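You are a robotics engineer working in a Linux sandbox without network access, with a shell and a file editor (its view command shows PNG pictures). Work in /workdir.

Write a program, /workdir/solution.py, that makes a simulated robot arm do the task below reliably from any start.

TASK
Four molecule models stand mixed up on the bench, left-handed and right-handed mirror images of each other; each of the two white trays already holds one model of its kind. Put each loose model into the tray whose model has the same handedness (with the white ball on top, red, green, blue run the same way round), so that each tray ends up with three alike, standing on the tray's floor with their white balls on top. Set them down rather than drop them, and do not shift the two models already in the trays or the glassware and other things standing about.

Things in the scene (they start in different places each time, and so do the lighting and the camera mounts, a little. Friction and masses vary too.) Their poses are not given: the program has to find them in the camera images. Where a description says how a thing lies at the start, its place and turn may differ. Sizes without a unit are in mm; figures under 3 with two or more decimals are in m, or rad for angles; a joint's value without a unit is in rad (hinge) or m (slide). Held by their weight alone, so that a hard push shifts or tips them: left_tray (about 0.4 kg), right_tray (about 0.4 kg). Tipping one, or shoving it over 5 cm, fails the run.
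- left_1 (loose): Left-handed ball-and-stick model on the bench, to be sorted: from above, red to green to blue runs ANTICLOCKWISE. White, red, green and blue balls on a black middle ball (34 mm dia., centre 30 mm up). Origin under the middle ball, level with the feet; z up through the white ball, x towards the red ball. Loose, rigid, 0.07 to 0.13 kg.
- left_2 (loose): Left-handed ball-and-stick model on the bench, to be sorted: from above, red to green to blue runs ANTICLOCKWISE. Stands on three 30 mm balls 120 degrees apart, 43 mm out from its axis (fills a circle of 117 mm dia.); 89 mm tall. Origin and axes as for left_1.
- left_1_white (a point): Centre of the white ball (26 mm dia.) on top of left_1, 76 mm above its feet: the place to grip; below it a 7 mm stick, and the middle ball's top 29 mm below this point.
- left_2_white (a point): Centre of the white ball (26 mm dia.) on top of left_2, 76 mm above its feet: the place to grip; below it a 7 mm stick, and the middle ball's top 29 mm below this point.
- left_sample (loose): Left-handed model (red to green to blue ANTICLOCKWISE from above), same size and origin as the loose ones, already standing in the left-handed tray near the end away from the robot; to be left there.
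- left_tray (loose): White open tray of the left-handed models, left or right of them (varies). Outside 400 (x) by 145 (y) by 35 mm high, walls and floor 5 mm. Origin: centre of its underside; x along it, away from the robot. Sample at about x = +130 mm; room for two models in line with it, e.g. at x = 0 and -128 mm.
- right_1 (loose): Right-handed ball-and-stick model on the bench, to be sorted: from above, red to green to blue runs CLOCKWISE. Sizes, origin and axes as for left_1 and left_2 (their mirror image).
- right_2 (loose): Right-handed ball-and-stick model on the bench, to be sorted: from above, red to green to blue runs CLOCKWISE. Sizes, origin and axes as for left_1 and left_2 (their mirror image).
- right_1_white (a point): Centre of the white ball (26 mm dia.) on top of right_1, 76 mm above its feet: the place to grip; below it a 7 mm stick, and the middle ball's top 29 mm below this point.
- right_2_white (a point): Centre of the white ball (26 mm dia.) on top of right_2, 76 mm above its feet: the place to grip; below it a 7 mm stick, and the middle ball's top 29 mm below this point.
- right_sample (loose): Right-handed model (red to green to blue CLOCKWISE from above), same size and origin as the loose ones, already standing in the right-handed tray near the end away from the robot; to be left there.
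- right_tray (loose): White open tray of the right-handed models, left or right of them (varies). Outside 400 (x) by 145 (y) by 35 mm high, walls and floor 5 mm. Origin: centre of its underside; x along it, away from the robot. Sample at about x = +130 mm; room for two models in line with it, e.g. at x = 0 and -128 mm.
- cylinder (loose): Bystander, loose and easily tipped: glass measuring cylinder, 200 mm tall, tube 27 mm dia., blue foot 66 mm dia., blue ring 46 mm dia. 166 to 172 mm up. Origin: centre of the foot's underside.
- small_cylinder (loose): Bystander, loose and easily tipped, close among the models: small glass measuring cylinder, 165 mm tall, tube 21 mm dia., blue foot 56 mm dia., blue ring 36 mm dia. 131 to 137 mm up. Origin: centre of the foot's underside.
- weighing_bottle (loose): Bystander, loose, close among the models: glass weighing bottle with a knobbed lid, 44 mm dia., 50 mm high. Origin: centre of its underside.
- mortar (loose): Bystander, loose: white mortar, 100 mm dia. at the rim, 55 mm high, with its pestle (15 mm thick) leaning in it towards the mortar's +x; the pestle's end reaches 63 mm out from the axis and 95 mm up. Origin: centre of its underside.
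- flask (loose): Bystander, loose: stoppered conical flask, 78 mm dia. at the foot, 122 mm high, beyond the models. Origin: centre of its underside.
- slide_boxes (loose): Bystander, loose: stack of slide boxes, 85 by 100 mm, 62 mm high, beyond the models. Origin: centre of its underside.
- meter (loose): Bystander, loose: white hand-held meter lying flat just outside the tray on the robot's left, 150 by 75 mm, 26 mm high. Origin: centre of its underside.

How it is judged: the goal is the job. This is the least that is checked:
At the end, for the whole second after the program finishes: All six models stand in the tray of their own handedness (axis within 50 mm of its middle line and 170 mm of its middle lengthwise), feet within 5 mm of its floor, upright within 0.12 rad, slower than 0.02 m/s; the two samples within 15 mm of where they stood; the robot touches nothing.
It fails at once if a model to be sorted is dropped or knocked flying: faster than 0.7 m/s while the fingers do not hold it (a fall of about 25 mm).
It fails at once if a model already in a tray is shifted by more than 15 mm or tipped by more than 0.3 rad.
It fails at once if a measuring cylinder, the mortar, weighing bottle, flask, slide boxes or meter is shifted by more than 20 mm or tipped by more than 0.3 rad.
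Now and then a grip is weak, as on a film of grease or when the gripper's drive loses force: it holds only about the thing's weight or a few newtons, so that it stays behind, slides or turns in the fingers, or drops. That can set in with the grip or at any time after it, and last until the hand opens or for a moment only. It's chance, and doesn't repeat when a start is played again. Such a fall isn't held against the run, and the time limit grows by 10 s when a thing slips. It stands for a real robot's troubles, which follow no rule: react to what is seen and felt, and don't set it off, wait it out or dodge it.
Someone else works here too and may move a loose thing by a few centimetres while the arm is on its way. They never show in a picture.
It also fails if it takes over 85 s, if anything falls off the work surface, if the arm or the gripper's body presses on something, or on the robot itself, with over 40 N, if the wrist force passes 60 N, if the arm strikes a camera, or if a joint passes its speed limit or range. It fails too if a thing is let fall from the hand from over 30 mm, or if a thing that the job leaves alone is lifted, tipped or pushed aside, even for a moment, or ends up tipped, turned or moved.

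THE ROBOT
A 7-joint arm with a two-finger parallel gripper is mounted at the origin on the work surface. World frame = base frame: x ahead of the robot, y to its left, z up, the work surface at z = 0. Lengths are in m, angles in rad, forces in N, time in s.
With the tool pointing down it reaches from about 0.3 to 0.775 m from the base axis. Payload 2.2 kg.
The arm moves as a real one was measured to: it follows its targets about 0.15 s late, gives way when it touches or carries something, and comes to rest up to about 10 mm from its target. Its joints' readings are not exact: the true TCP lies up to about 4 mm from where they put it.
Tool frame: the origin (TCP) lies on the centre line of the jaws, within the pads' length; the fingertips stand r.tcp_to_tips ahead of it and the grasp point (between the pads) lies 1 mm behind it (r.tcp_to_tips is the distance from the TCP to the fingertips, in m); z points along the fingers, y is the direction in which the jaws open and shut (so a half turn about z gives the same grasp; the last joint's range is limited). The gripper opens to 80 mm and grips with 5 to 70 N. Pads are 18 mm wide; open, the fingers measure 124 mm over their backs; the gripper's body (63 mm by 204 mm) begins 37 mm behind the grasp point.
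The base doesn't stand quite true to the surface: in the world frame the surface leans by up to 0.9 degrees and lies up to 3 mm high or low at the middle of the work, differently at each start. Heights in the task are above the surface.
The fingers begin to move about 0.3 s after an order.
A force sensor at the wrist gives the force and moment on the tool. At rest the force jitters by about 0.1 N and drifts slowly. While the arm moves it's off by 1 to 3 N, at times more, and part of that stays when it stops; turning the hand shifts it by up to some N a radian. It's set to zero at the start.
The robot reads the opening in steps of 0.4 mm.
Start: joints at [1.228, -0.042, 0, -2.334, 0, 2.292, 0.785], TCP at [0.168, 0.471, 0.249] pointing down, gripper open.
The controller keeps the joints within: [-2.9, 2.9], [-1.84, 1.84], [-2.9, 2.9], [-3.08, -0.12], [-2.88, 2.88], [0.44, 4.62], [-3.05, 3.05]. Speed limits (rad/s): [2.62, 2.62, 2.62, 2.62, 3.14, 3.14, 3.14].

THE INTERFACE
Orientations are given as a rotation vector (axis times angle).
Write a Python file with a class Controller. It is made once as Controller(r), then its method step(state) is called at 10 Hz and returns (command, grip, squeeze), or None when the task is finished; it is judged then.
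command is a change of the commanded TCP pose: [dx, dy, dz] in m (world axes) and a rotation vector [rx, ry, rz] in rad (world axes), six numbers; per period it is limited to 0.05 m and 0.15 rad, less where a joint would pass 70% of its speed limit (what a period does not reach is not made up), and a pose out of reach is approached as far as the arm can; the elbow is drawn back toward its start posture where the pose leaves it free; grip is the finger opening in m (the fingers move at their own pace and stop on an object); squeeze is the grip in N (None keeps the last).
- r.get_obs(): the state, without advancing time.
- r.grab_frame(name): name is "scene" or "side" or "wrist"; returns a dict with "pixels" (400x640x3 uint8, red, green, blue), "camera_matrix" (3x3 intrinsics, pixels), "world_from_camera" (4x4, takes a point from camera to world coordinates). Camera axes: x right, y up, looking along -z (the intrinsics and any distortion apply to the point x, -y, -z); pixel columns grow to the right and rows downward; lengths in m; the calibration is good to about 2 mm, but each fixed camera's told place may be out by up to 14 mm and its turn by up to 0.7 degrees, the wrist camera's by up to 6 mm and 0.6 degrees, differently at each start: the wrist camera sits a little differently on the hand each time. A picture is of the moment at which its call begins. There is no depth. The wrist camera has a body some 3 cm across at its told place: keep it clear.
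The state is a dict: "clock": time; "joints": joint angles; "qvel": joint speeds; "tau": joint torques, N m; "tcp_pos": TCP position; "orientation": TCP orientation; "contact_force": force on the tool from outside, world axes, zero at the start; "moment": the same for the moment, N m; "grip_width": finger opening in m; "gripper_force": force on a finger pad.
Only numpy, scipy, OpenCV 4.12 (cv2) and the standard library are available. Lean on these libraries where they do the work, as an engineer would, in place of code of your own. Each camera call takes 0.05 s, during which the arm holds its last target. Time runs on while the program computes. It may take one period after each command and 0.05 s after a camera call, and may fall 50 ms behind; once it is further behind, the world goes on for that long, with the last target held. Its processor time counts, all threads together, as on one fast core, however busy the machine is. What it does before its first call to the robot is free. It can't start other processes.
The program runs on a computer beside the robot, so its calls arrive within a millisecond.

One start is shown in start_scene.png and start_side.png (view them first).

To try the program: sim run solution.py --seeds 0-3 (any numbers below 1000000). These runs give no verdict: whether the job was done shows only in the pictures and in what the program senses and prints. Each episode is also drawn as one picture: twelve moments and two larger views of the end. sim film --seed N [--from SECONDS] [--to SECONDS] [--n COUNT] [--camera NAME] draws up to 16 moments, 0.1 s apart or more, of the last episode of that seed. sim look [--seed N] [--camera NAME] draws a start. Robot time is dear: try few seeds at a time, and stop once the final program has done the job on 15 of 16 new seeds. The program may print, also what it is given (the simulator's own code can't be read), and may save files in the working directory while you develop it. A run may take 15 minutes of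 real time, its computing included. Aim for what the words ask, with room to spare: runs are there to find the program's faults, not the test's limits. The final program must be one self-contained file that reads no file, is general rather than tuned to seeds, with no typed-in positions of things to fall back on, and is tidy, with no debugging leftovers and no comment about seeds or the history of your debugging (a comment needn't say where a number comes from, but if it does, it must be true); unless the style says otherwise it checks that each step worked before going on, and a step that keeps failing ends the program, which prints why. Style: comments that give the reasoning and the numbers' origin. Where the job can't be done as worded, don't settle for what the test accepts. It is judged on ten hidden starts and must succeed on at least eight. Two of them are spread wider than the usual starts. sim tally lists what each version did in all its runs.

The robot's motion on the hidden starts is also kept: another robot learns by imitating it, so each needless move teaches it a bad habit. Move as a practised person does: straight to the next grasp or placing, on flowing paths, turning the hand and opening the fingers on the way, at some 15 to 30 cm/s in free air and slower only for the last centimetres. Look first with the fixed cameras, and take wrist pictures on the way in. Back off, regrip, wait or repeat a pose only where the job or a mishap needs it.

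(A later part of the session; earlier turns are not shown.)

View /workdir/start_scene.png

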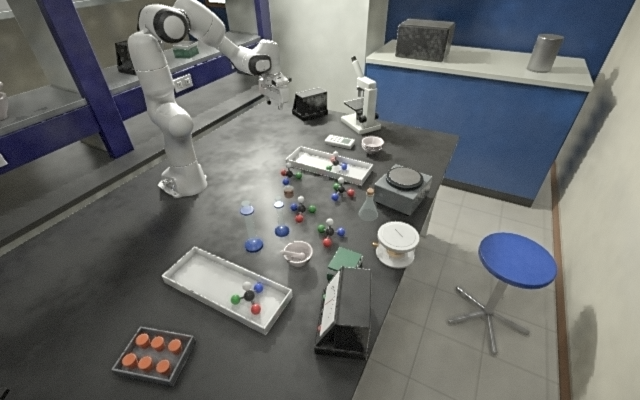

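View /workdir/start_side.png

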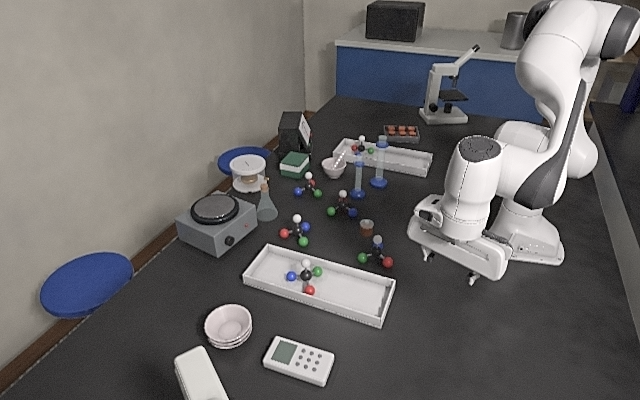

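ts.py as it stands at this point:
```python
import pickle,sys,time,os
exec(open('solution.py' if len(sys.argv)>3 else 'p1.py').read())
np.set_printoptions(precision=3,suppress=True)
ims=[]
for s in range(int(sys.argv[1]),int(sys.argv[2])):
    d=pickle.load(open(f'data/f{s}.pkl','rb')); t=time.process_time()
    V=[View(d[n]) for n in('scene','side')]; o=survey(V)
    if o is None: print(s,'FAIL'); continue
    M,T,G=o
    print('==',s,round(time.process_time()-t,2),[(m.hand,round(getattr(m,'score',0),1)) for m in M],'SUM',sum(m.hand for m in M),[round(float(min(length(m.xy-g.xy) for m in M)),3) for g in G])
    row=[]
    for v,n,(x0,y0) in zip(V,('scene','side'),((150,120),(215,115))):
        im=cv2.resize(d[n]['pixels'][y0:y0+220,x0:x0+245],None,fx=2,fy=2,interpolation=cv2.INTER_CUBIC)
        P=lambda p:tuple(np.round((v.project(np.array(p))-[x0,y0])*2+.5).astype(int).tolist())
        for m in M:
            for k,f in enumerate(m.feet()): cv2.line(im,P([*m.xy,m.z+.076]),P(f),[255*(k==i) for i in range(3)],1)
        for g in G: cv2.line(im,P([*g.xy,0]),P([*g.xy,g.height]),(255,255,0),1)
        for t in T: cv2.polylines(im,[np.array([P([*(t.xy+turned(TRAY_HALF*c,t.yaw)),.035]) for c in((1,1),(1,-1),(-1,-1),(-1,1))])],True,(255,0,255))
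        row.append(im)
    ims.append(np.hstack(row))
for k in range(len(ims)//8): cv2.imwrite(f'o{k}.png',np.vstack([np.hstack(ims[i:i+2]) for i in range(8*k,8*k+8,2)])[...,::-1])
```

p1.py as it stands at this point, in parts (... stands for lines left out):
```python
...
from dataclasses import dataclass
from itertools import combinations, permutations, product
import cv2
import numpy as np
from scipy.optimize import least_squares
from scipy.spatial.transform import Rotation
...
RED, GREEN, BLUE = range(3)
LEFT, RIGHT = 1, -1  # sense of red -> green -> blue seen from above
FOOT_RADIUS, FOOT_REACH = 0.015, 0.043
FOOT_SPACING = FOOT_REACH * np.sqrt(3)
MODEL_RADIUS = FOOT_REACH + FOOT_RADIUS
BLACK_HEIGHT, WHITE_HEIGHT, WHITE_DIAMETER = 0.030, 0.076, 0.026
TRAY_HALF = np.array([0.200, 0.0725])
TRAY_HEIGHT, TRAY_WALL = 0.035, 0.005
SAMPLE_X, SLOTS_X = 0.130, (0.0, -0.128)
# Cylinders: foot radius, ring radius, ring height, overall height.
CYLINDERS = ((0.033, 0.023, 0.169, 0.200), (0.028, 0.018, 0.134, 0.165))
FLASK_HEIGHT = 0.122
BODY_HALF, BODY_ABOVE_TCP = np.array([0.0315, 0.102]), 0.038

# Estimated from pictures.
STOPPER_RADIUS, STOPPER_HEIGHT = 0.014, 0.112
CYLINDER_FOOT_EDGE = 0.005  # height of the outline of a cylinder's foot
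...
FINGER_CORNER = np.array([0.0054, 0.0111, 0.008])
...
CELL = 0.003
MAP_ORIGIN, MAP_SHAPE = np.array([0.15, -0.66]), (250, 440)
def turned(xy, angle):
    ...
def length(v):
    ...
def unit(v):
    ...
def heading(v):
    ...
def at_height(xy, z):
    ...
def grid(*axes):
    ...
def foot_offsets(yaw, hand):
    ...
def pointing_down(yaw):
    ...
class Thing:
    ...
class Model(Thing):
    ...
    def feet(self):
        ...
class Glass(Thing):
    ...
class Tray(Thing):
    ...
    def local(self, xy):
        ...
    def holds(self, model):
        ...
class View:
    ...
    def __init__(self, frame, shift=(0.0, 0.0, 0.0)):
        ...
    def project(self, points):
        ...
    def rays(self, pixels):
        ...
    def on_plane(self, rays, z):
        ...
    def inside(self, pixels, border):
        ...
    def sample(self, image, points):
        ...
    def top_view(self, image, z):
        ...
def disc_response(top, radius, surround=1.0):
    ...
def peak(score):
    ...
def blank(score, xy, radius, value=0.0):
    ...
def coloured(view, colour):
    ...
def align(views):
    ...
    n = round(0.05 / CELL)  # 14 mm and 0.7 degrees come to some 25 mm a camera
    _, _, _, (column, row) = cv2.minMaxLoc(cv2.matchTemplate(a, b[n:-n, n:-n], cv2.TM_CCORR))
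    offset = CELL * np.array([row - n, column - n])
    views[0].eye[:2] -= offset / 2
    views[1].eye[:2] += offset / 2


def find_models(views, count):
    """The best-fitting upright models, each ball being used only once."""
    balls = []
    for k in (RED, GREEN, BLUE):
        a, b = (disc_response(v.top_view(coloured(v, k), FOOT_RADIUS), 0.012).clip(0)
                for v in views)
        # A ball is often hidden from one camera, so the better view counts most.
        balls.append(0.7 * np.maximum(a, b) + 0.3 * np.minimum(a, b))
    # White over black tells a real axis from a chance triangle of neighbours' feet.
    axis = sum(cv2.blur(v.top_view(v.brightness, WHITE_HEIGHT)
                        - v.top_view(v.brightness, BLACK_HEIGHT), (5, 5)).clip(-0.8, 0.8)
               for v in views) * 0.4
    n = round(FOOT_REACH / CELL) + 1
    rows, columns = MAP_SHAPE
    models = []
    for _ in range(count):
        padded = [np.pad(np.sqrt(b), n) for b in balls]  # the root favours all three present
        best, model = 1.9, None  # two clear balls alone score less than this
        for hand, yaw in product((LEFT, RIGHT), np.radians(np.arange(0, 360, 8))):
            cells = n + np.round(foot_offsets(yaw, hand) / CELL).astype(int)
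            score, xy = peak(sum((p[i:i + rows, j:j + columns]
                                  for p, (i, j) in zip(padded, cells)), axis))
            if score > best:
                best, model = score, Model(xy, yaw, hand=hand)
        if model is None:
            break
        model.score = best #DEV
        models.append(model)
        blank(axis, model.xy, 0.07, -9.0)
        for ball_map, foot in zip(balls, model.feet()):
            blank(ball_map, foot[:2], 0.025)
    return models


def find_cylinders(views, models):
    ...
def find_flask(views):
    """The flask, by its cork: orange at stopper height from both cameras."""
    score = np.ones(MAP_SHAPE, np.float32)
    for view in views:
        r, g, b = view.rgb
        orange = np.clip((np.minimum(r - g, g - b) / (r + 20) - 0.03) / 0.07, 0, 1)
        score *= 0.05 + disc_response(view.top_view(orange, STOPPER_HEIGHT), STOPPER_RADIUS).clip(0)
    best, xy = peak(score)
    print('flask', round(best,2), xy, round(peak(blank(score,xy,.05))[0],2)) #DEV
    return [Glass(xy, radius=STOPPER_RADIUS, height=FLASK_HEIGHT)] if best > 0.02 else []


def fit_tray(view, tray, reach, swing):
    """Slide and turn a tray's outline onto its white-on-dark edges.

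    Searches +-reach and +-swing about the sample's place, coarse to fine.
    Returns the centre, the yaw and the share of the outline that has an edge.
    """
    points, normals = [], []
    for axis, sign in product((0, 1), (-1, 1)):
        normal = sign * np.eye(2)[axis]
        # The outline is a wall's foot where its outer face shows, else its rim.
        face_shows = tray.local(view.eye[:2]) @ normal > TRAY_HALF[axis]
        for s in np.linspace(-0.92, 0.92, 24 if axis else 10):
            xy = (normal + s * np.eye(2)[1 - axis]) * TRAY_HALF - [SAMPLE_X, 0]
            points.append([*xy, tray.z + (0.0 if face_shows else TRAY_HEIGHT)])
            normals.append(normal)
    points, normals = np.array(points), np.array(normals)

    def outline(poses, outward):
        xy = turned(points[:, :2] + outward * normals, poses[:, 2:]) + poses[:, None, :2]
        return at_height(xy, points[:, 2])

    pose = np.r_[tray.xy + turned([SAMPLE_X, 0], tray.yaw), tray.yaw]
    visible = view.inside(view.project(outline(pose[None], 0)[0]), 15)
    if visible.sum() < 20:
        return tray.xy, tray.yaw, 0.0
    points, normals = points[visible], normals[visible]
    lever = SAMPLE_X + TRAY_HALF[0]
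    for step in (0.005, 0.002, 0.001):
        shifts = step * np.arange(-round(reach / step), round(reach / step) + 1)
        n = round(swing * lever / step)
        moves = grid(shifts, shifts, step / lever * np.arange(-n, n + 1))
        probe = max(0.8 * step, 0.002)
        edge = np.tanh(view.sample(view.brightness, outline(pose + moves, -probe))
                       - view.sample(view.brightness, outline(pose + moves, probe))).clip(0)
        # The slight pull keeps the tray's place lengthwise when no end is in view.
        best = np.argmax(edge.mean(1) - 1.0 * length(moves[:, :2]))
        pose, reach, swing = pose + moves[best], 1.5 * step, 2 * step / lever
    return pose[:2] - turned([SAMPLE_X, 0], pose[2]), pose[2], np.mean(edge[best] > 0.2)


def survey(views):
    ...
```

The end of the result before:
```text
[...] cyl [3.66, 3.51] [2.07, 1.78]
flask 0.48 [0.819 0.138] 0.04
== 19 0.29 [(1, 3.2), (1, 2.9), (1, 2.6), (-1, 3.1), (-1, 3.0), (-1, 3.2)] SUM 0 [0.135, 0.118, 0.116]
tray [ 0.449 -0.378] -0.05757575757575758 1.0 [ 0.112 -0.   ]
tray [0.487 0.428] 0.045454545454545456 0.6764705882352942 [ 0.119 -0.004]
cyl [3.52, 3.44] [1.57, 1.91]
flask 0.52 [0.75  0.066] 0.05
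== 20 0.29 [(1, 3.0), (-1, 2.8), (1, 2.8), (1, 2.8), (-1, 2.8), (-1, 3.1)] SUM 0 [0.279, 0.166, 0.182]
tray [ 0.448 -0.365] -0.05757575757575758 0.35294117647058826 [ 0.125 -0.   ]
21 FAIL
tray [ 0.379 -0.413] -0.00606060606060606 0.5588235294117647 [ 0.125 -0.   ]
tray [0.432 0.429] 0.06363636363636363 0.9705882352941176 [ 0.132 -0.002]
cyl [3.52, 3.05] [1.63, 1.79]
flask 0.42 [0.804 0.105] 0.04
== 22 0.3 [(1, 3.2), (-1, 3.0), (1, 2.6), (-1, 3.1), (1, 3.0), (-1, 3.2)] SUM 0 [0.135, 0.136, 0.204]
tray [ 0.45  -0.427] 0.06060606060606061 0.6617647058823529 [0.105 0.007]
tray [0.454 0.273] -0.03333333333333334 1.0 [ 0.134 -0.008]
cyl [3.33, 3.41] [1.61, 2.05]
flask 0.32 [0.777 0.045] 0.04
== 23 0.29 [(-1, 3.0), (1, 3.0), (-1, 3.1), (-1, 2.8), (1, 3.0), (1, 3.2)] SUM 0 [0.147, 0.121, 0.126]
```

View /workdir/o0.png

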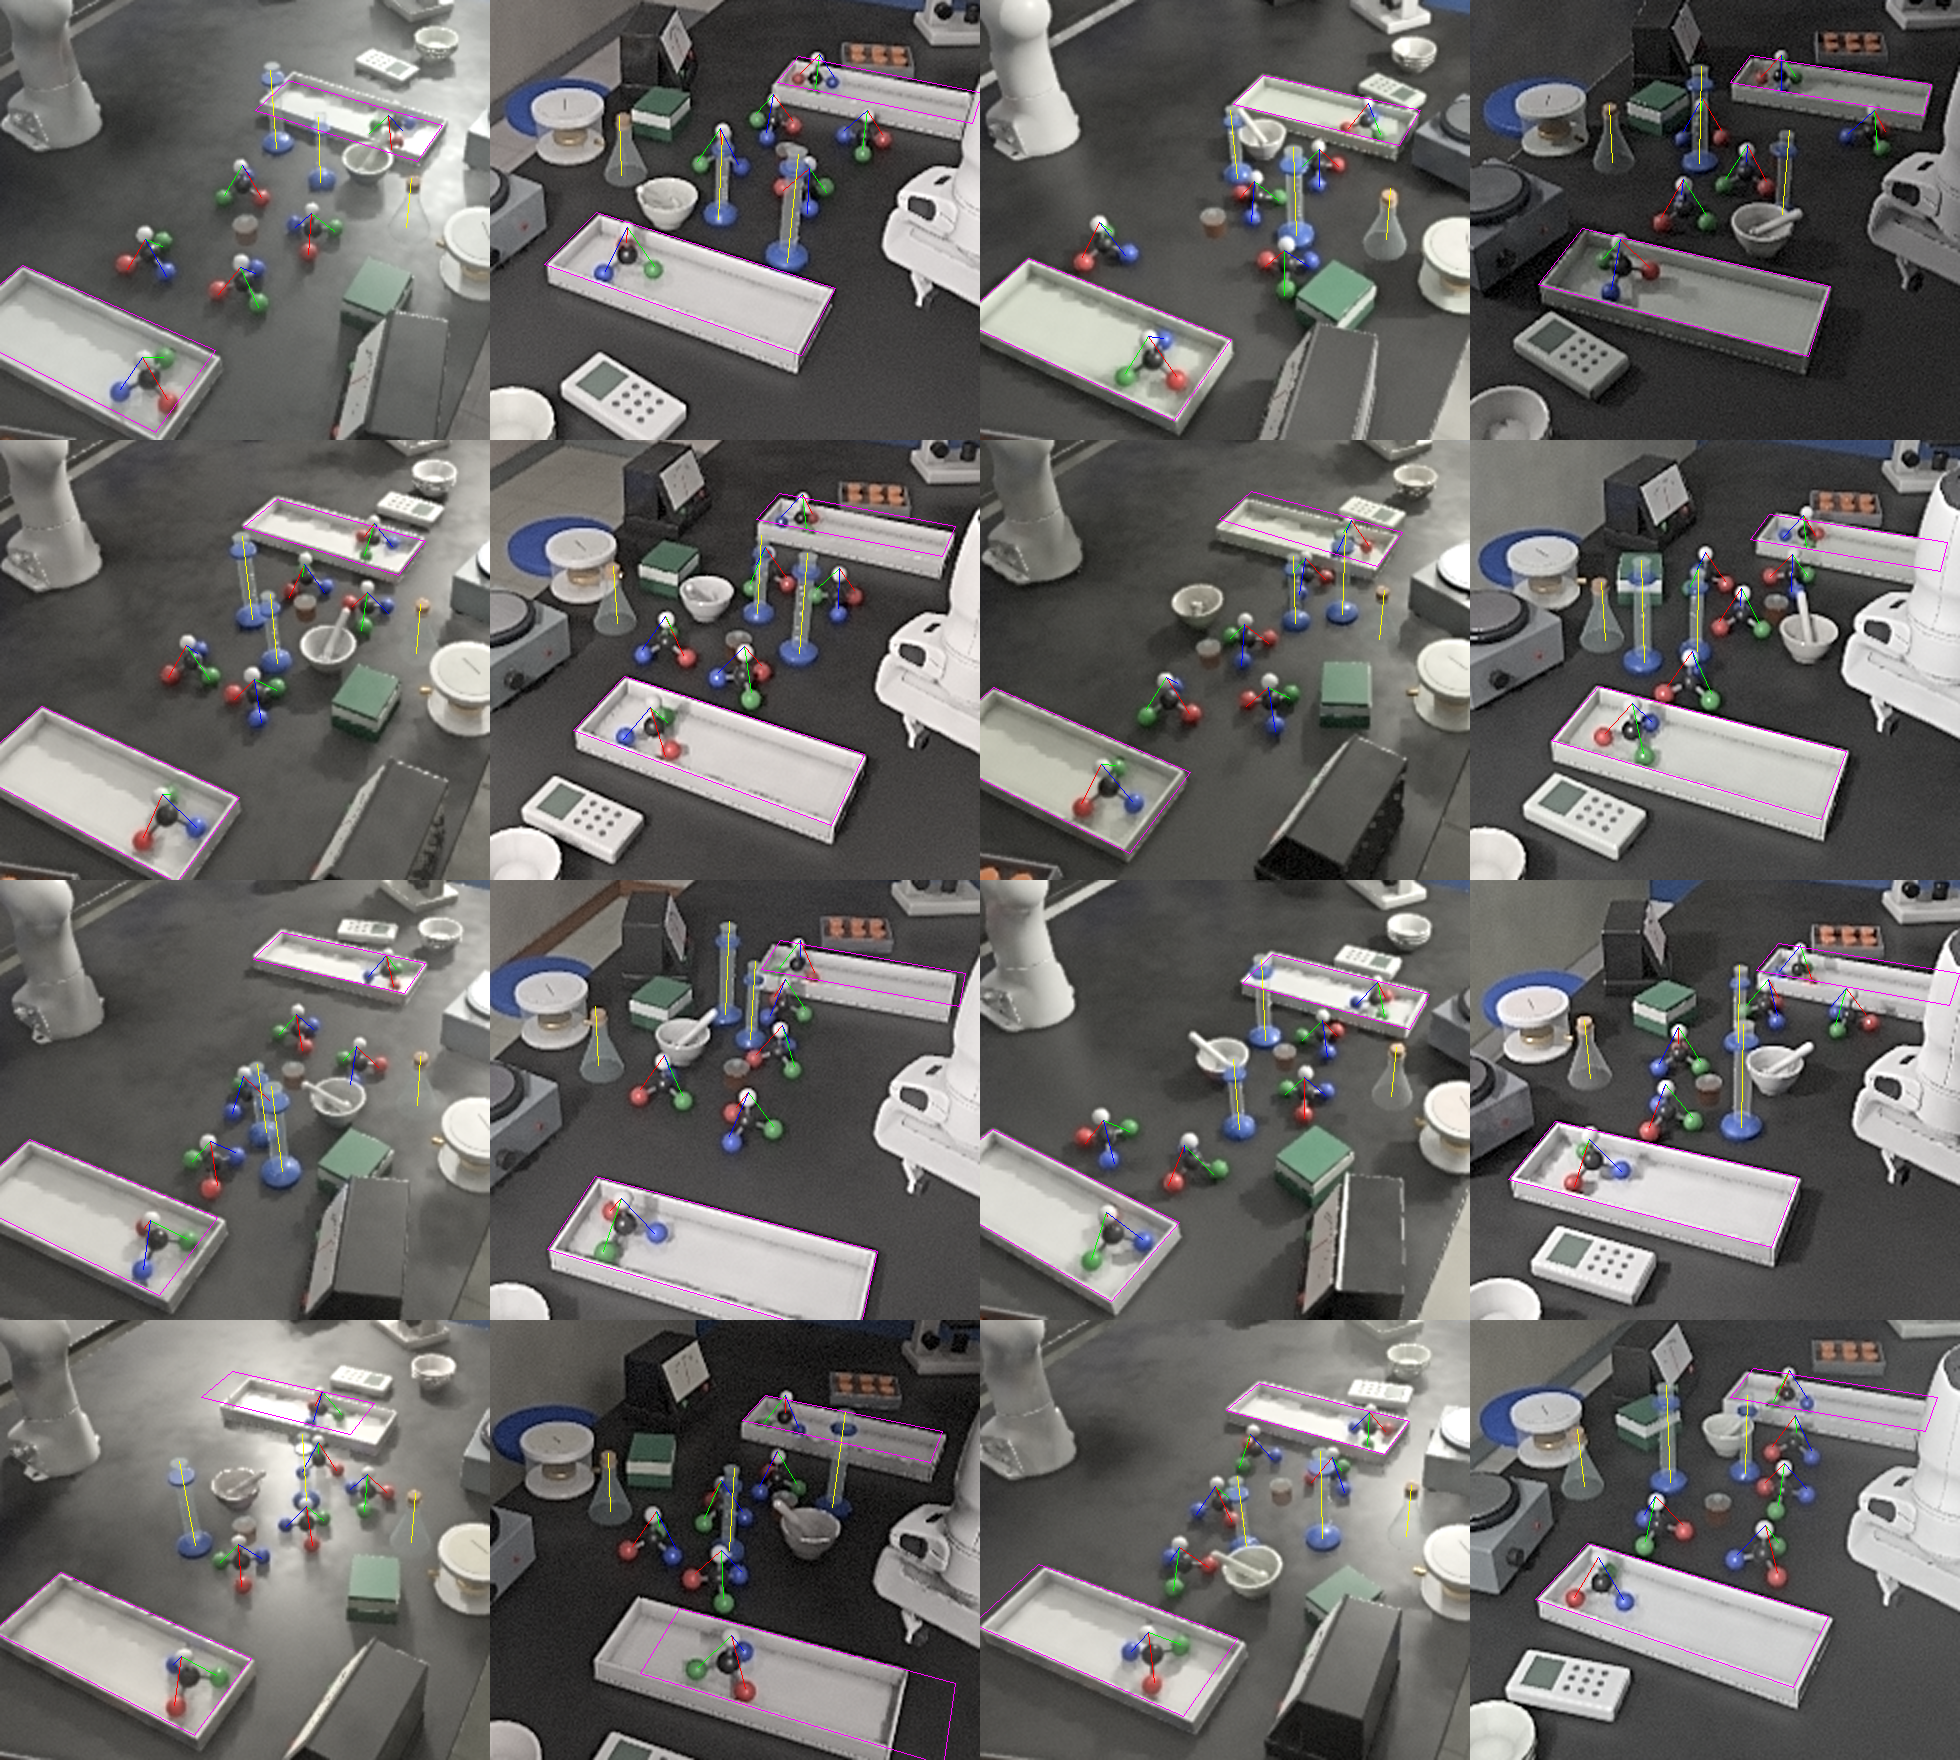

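```bash
cd /workdir; python3 - <<'E'
s=open('p1.py').read()
a=s.index('def fit_tray'); 
s=s[:a]+'''def fit_tray(view, tray, stages):
    """Slide and turn a tray's outline onto its white-on-dark edges.

    Each stage searches a grid: (step, reach lengthwise, reach across, swing).
    Returns the centre, the yaw and the mean contrast along the outline.
    """
    points, normals = [], []
    for axis, sign in product((0, 1), (-1, 1)):
        normal = sign * np.eye(2)[axis]
        # Where a wall's outer face shows, its foot and its rim share the contrast.
        face_shows = tray.local(view.eye[:2]) @ normal > TRAY_HALF[axis]
        heights = (0.0, TRAY_HEIGHT) if face_shows else (TRAY_HEIGHT,)
        for s, z in product(np.linspace(-0.92, 0.92, 24 if axis else 10), heights):
            points.append([*(normal + s * np.eye(2)[1 - axis]) * TRAY_HALF, tray.z + z])
            normals.append(normal)
    points, normals = np.array(points), np.array(normals)

    def outline(poses, outward):
        xy = turned(points[:, :2] + outward * normals, poses[:, 2:]) + poses[:, None, :2]
        return at_height(xy, points[:, 2])

    def steps(reach, step):
        return step * np.arange(-round(reach / step), round(reach / step) + 1)

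    pose = np.r_[tray.xy, tray.yaw]
    visible = view.inside(view.project(outline(pose[None], 0)[0]), 15)
    if visible.sum() < 24:
        return tray.xy, tray.yaw, 0.0
    points, normals = points[visible], normals[visible]
    for step, along, across, swing in stages:
        moves = grid(steps(along, step), steps(across, step), steps(swing, step / TRAY_HALF[0]))
        poses = pose + at_height(turned(moves[:, :2], pose[2]), moves[:, 2])
        probe = max(0.7 * step, 0.0015)
        contrast = np.tanh(view.sample(view.brightness, outline(poses, -probe))
                           - view.sample(view.brightness, outline(poses, probe))).mean(1)
        # The slight pull keeps the tray's place lengthwise when no end is in view.
        best = np.argmax(contrast - 0.2 * length(moves[:, :2]))
        pose = poses[best]
    return pose[:2], pose[2], contrast[best]


def find_tray(views, sample):
    """The tray round a sample. Both are measured in the nearer camera alone,
    so that its error drops out of the sample's place within the tray."""
    view = min(views, key=lambda v: length(v.eye[:2] - sample.xy))
    sample.z = TRAY_WALL
    for closer in find_models([view], 1, near=sample):
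        sample.xy, sample.yaw, sample.hand = closer.xy, closer.yaw, closer.hand
    tray = Tray(sample.xy - [SAMPLE_X, 0], sample=sample)
    # The long walls first, then the ends: the sample's place lengthwise varies widely.
    stages = [(0.004, 0, 0.07, 0.4), (0.003, 0.2, 0.003, 0), (0.003, 0.012, 0.009, 0.045),
              (0.001, 0.003, 0.003, 0.015)]
    tray.xy, tray.yaw, contrast = fit_tray(view, tray, stages)
    print('tray', tray.xy, round(tray.yaw,3), round(contrast,2), tray.local(sample.xy)) #DEV
    return tray if contrast > 0.05 and tray.holds(sample) else None


def survey(views):
    """Models, trays and tall glassware, or None if the count does not add up."""
    align(views)
    models = sorted(find_models(views, 6), key=lambda m: m.xy[1])
    if len(models) < 6:
        return None
    trays = [find_tray(views, models[i]) for i in (0, -1)]  # they flank the loose models
    cylinders = find_cylinders(views, models)
    if None in trays or models[0].hand == models[-1].hand or len(cylinders) < len(CYLINDERS):
        return None
    return models, trays, cylinders + find_flask(views)

'''
s=s.replace('''def find_models(views, count):
    """The best-fitting upright models, each ball being used only once."""
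''','''def find_models(views, count, near=None):
    """The best-fitting upright models, each ball being used only once."""
    z = near.z if near else 0.0
''').replace("a, b = (disc_response(v.top_view(coloured(v, k), FOOT_RADIUS), 0.012).clip(0)\n                for v in views)","maps = [disc_response(v.top_view(coloured(v, k), z + FOOT_RADIUS), 0.012).clip(0)\n                for v in views]").replace("0.7 * np.maximum(a, b) + 0.3 * np.minimum(a, b)","0.7 * np.max(maps, 0) + 0.3 * np.min(maps, 0)").replace("v.brightness, WHITE_H","v.brightness, z + WHITE_H").replace("v.brightness, BLACK_H","v.brightness, z + BLACK_H").replace('''for v in views) * 0.4
''','''for v in views) * 0.4
    if near:
        axis += blank(np.full(MAP_SHAPE, -9, np.float32), near.xy, 0.03)
''').replace("SAMPLE_X, SLOTS_X = 0.130, (0.0, -0.128)","SAMPLE_X = 0.130").replace("best > 0.02 else","best > 0.08 else")
open('p1.py','w').write(s)
E
python3 ts.py 0 24 | grep -v -e cyl -e flask
```

View /workdir/o0.png

View /workdir/o2.png

```text
tray [ 0.44  -0.414] 0.01 0.16 [ 0.139 -0.001]
tray [0.545 0.314] -0.02 0.29 [ 0.103 -0.003]
== 0 0.26 [(1, 3.3), (-1, 2.9), (1, 3.0), (1, 2.7), (-1, 2.9), (-1, 2.6)] SUM 0 [0.161, 0.155, 0.183]
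tray [ 0.489 -0.385] 0.03 0.28 [ 0.114 -0.003]
tray [0.527 0.336] 0.045 0.34 [ 0.103 -0.008]
== 1 0.27 [(-1, 3.2), (-1, 2.8), (1, 2.6), (-1, 2.9), (1, 2.8), (1, 3.3)] SUM 0 [0.102, 0.115, 0.206]
tray [ 0.502 -0.407] -0.005 0.28 [0.125 0.006]
tray [0.497 0.352] -0.04 0.34 [0.1   0.009]
== 2 0.26 [(-1, 3.2), (-1, 2.7), (1, 2.9), (1, 2.9), (-1, 2.9), (1, 3.0)] SUM 0 [0.133, 0.118, 0.13]
tray [ 0.433 -0.424] 0.035 0.27 [0.116 0.003]
tray [0.475 0.339] 0.025 0.26 [0.104 0.004]
== 3 0.27 [(-1, 3.1), (-1, 2.9), (-1, 2.8), (1, 3.0), (1, 2.8), (1, 2.8)] SUM 0 [0.116, 0.117, 0.217]
tray [ 0.425 -0.384] 0.05 0.18 [ 0.139 -0.001]
tray [0.431 0.454] 0.065 0.36 [ 0.124 -0.003]
== 4 0.28 [(-1, 3.1), (-1, 3.0), (1, 2.8), (1, 3.0), (-1, 2.9), (1, 3.2)] SUM 0 [0.114, 0.085, 0.143]
tray [ 0.431 -0.409] -0.025 0.27 [0.133 0.013]
tray [0.557 0.339] 0.045 0.32 [ 0.109 -0.011]
== 5 0.27 [(1, 3.1), (-1, 2.9), (1, 2.9), (-1, 3.0), (1, 2.9), (-1, 2.9)] SUM 0 [0.124, 0.13, 0.169]
tray [ 0.491 -0.376] 0.0 0.19 [0.127 0.001]
tray [0.408 0.38 ] 0.05 0.28 [0.033 0.006]
== 6 0.29 [(1, 3.3), (-1, 3.1), (1, 3.1), (-1, 3.1), (1, 2.9), (-1, 3.1)] SUM 0 [0.125, 0.105, 0.142]
tray [ 0.486 -0.349] -0.005 0.22 [ 0.081 -0.002]
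tray [0.503 0.357] -0.05 0.27 [ 0.136 -0.002]
== 7 0.29 [(1, 3.3), (-1, 2.9), (1, 2.9), (-1, 2.9), (1, 3.0), (-1, 2.9)] SUM 0 [0.157, 0.105, 0.206]
tray [ 0.487 -0.444] -0.025 0.28 [0.086 0.002]
tray [0.512 0.332] 0.01 0.24 [0.067 0.006]
== 8 0.28 [(1, 3.1), (-1, 2.8), (-1, 3.0), (1, 3.1), (1, 2.8), (-1, 3.3)] SUM 0 [0.205, 0.098, 0.126]
tray [ 0.479 -0.367] -0.04 0.23 [ 0.107 -0.013]
tray [0.529 0.422] -0.015 0.23 [ 0.083 -0.001]
== 9 0.28 [(-1, 3.2), (-1, 2.8), (1, 3.1), (-1, 2.9), (1, 2.9), (1, 3.1)] SUM 0 [0.12, 0.103, 0.167]
tray [ 0.521 -0.402] -0.02 0.22 [ 0.1  -0.01]
tray [0.424 0.378] 0.05 0.34 [0.12  0.015]
== 10 0.28 [(1, 3.3), (1, 3.0), (-1, 3.1), (1, 2.9), (-1, 3.0), (-1, 2.8)] SUM 0 [0.106, 0.144, 0.238]
tray [ 0.447 -0.389] -0.05 0.3 [0.099 0.004]
tray [0.461 0.376] 0.03 0.28 [0.121 0.004]
== 11 0.28 [(1, 3.1), (-1, 2.8), (-1, 2.9), (1, 3.0), (1, 2.9), (-1, 3.3)] SUM 0 [0.119, 0.141, 0.138]
tray [ 0.542 -0.327] -0.02 0.28 [0.133 0.003]
tray [0.467 0.341] 0.04 0.31 [ 0.127 -0.007]
== 12 0.28 [(-1, 2.9), (-1, 3.0), (-1, 2.9), (1, 2.8), (1, 2.9), (1, 3.1)] SUM 0 [0.117, 0.115, 0.178]
tray [ 0.485 -0.339] 0.0 0.26 [0.064 0.006]
tray [0.47  0.324] 0.005 0.32 [ 0.13  -0.004]
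== 13 0.27 [(1, 3.2), (-1, 2.8), (1, 2.8), (1, 2.9), (-1, 3.0), (-1, 3.3)] SUM 0 [0.148, 0.103, 0.126]
tray [ 0.478 -0.414] 0.07 0.21 [0.129 0.006]
tray [0.522 0.295] -0.035 0.31 [0.093 0.009]
== 14 0.27 [(1, 3.1), (1, 2.9), (1, 3.0), (-1, 2.9), (-1, 3.0), (-1, 3.2)] SUM 0 [0.134, 0.09, 0.24]
tray [ 0.513 -0.341] 0.03 0.26 [ 0.045 -0.009]
tray [0.432 0.337] 0.045 0.35 [ 0.048 -0.009]
== 15 0.27 [(1, 3.3), (1, 3.0), (-1, 2.8), (1, 2.9), (-1, 2.9), (-1, 3.2)] SUM 0 [0.103, 0.113, 0.127]
tray [ 0.499 -0.401] -0.015 0.27 [0.134 0.001]
tray [0.559 0.335] 0.01 0.23 [0.107 0.009]
== 16 0.27 [(1, 3.1), (1, 2.9), (1, 2.9), (-1, 2.9), (-1, 2.9), (-1, 3.2)] SUM 0 [0.171, 0.097, 0.202]
tray [ 0.477 -0.355] 0.01 0.26 [0.045 0.001]
tray [0.432 0.343] -0.02 0.27 [0.123 0.005]
== 17 0.26 [(-1, 2.8), (1, 3.0), (-1, 2.9), (-1, 3.0), (1, 3.0), (1, 3.1)] SUM 0 [0.152, 0.093, 0.113]
tray [ 0.528 -0.28 ] -0.035 0.24 [0.096 0.017]
tray [0.558 0.327] 0.02 0.33 [ 0.102 -0.008]
== 18 0.26 [(1, 3.1), (-1, 2.9), (-1, 2.8), (1, 2.9), (1, 2.8), (-1, 2.8)] SUM 0 [0.19, 0.121, 0.234]
tray [ 0.502 -0.388] -0.04 0.27 [0.128 0.   ]
tray [0.442 0.394] 0.02 0.35 [ 0.134 -0.004]
== 19 0.26 [(1, 3.2), (1, 2.9), (1, 2.6), (-1, 3.1), (-1, 3.0), (-1, 3.2)] SUM 0 [0.135, 0.118, 0.116]
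tray [ 0.449 -0.378] -0.055 0.29 [0.109 0.003]
tray [0.511 0.429] 0.055 0.34 [0.089 0.001]
== 20 0.26 [(1, 3.0), (-1, 2.8), (1, 2.8), (1, 2.8), (-1, 2.8), (-1, 3.1)] SUM 0 [0.279, 0.166, 0.182]
tray [ 0.52  -0.375] -0.03 0.19 [0.053 0.004]
tray [0.422 0.326] 0.07 0.38 [ 0.097 -0.002]
== 21 0.25 [(1, 3.2), (1, 2.9), (-1, 2.8), (-1, 3.0), (1, 3.0), (-1, 3.2)] SUM 0 [0.208, 0.119, 0.163]
tray [ 0.435 -0.414] -0.005 0.23 [0.069 0.   ]
tray [0.432 0.429] 0.065 0.34 [0.129 0.001]
== 22 0.27 [(1, 3.2), (-1, 3.0), (1, 2.6), (-1, 3.1), (1, 3.0), (-1, 3.2)] SUM 0 [0.135, 0.136, 0.204]
tray [ 0.451 -0.428] 0.06 0.25 [0.101 0.005]
tray [0.453 0.274] -0.035 0.31 [0.129 0.001]
== 23 0.26 [(-1, 3.0), (1, 3.0), (-1, 3.1), (-1, 2.8), (1, 3.0), (1, 3.2)] SUM 0 [0.147, 0.121, 0.126]
```

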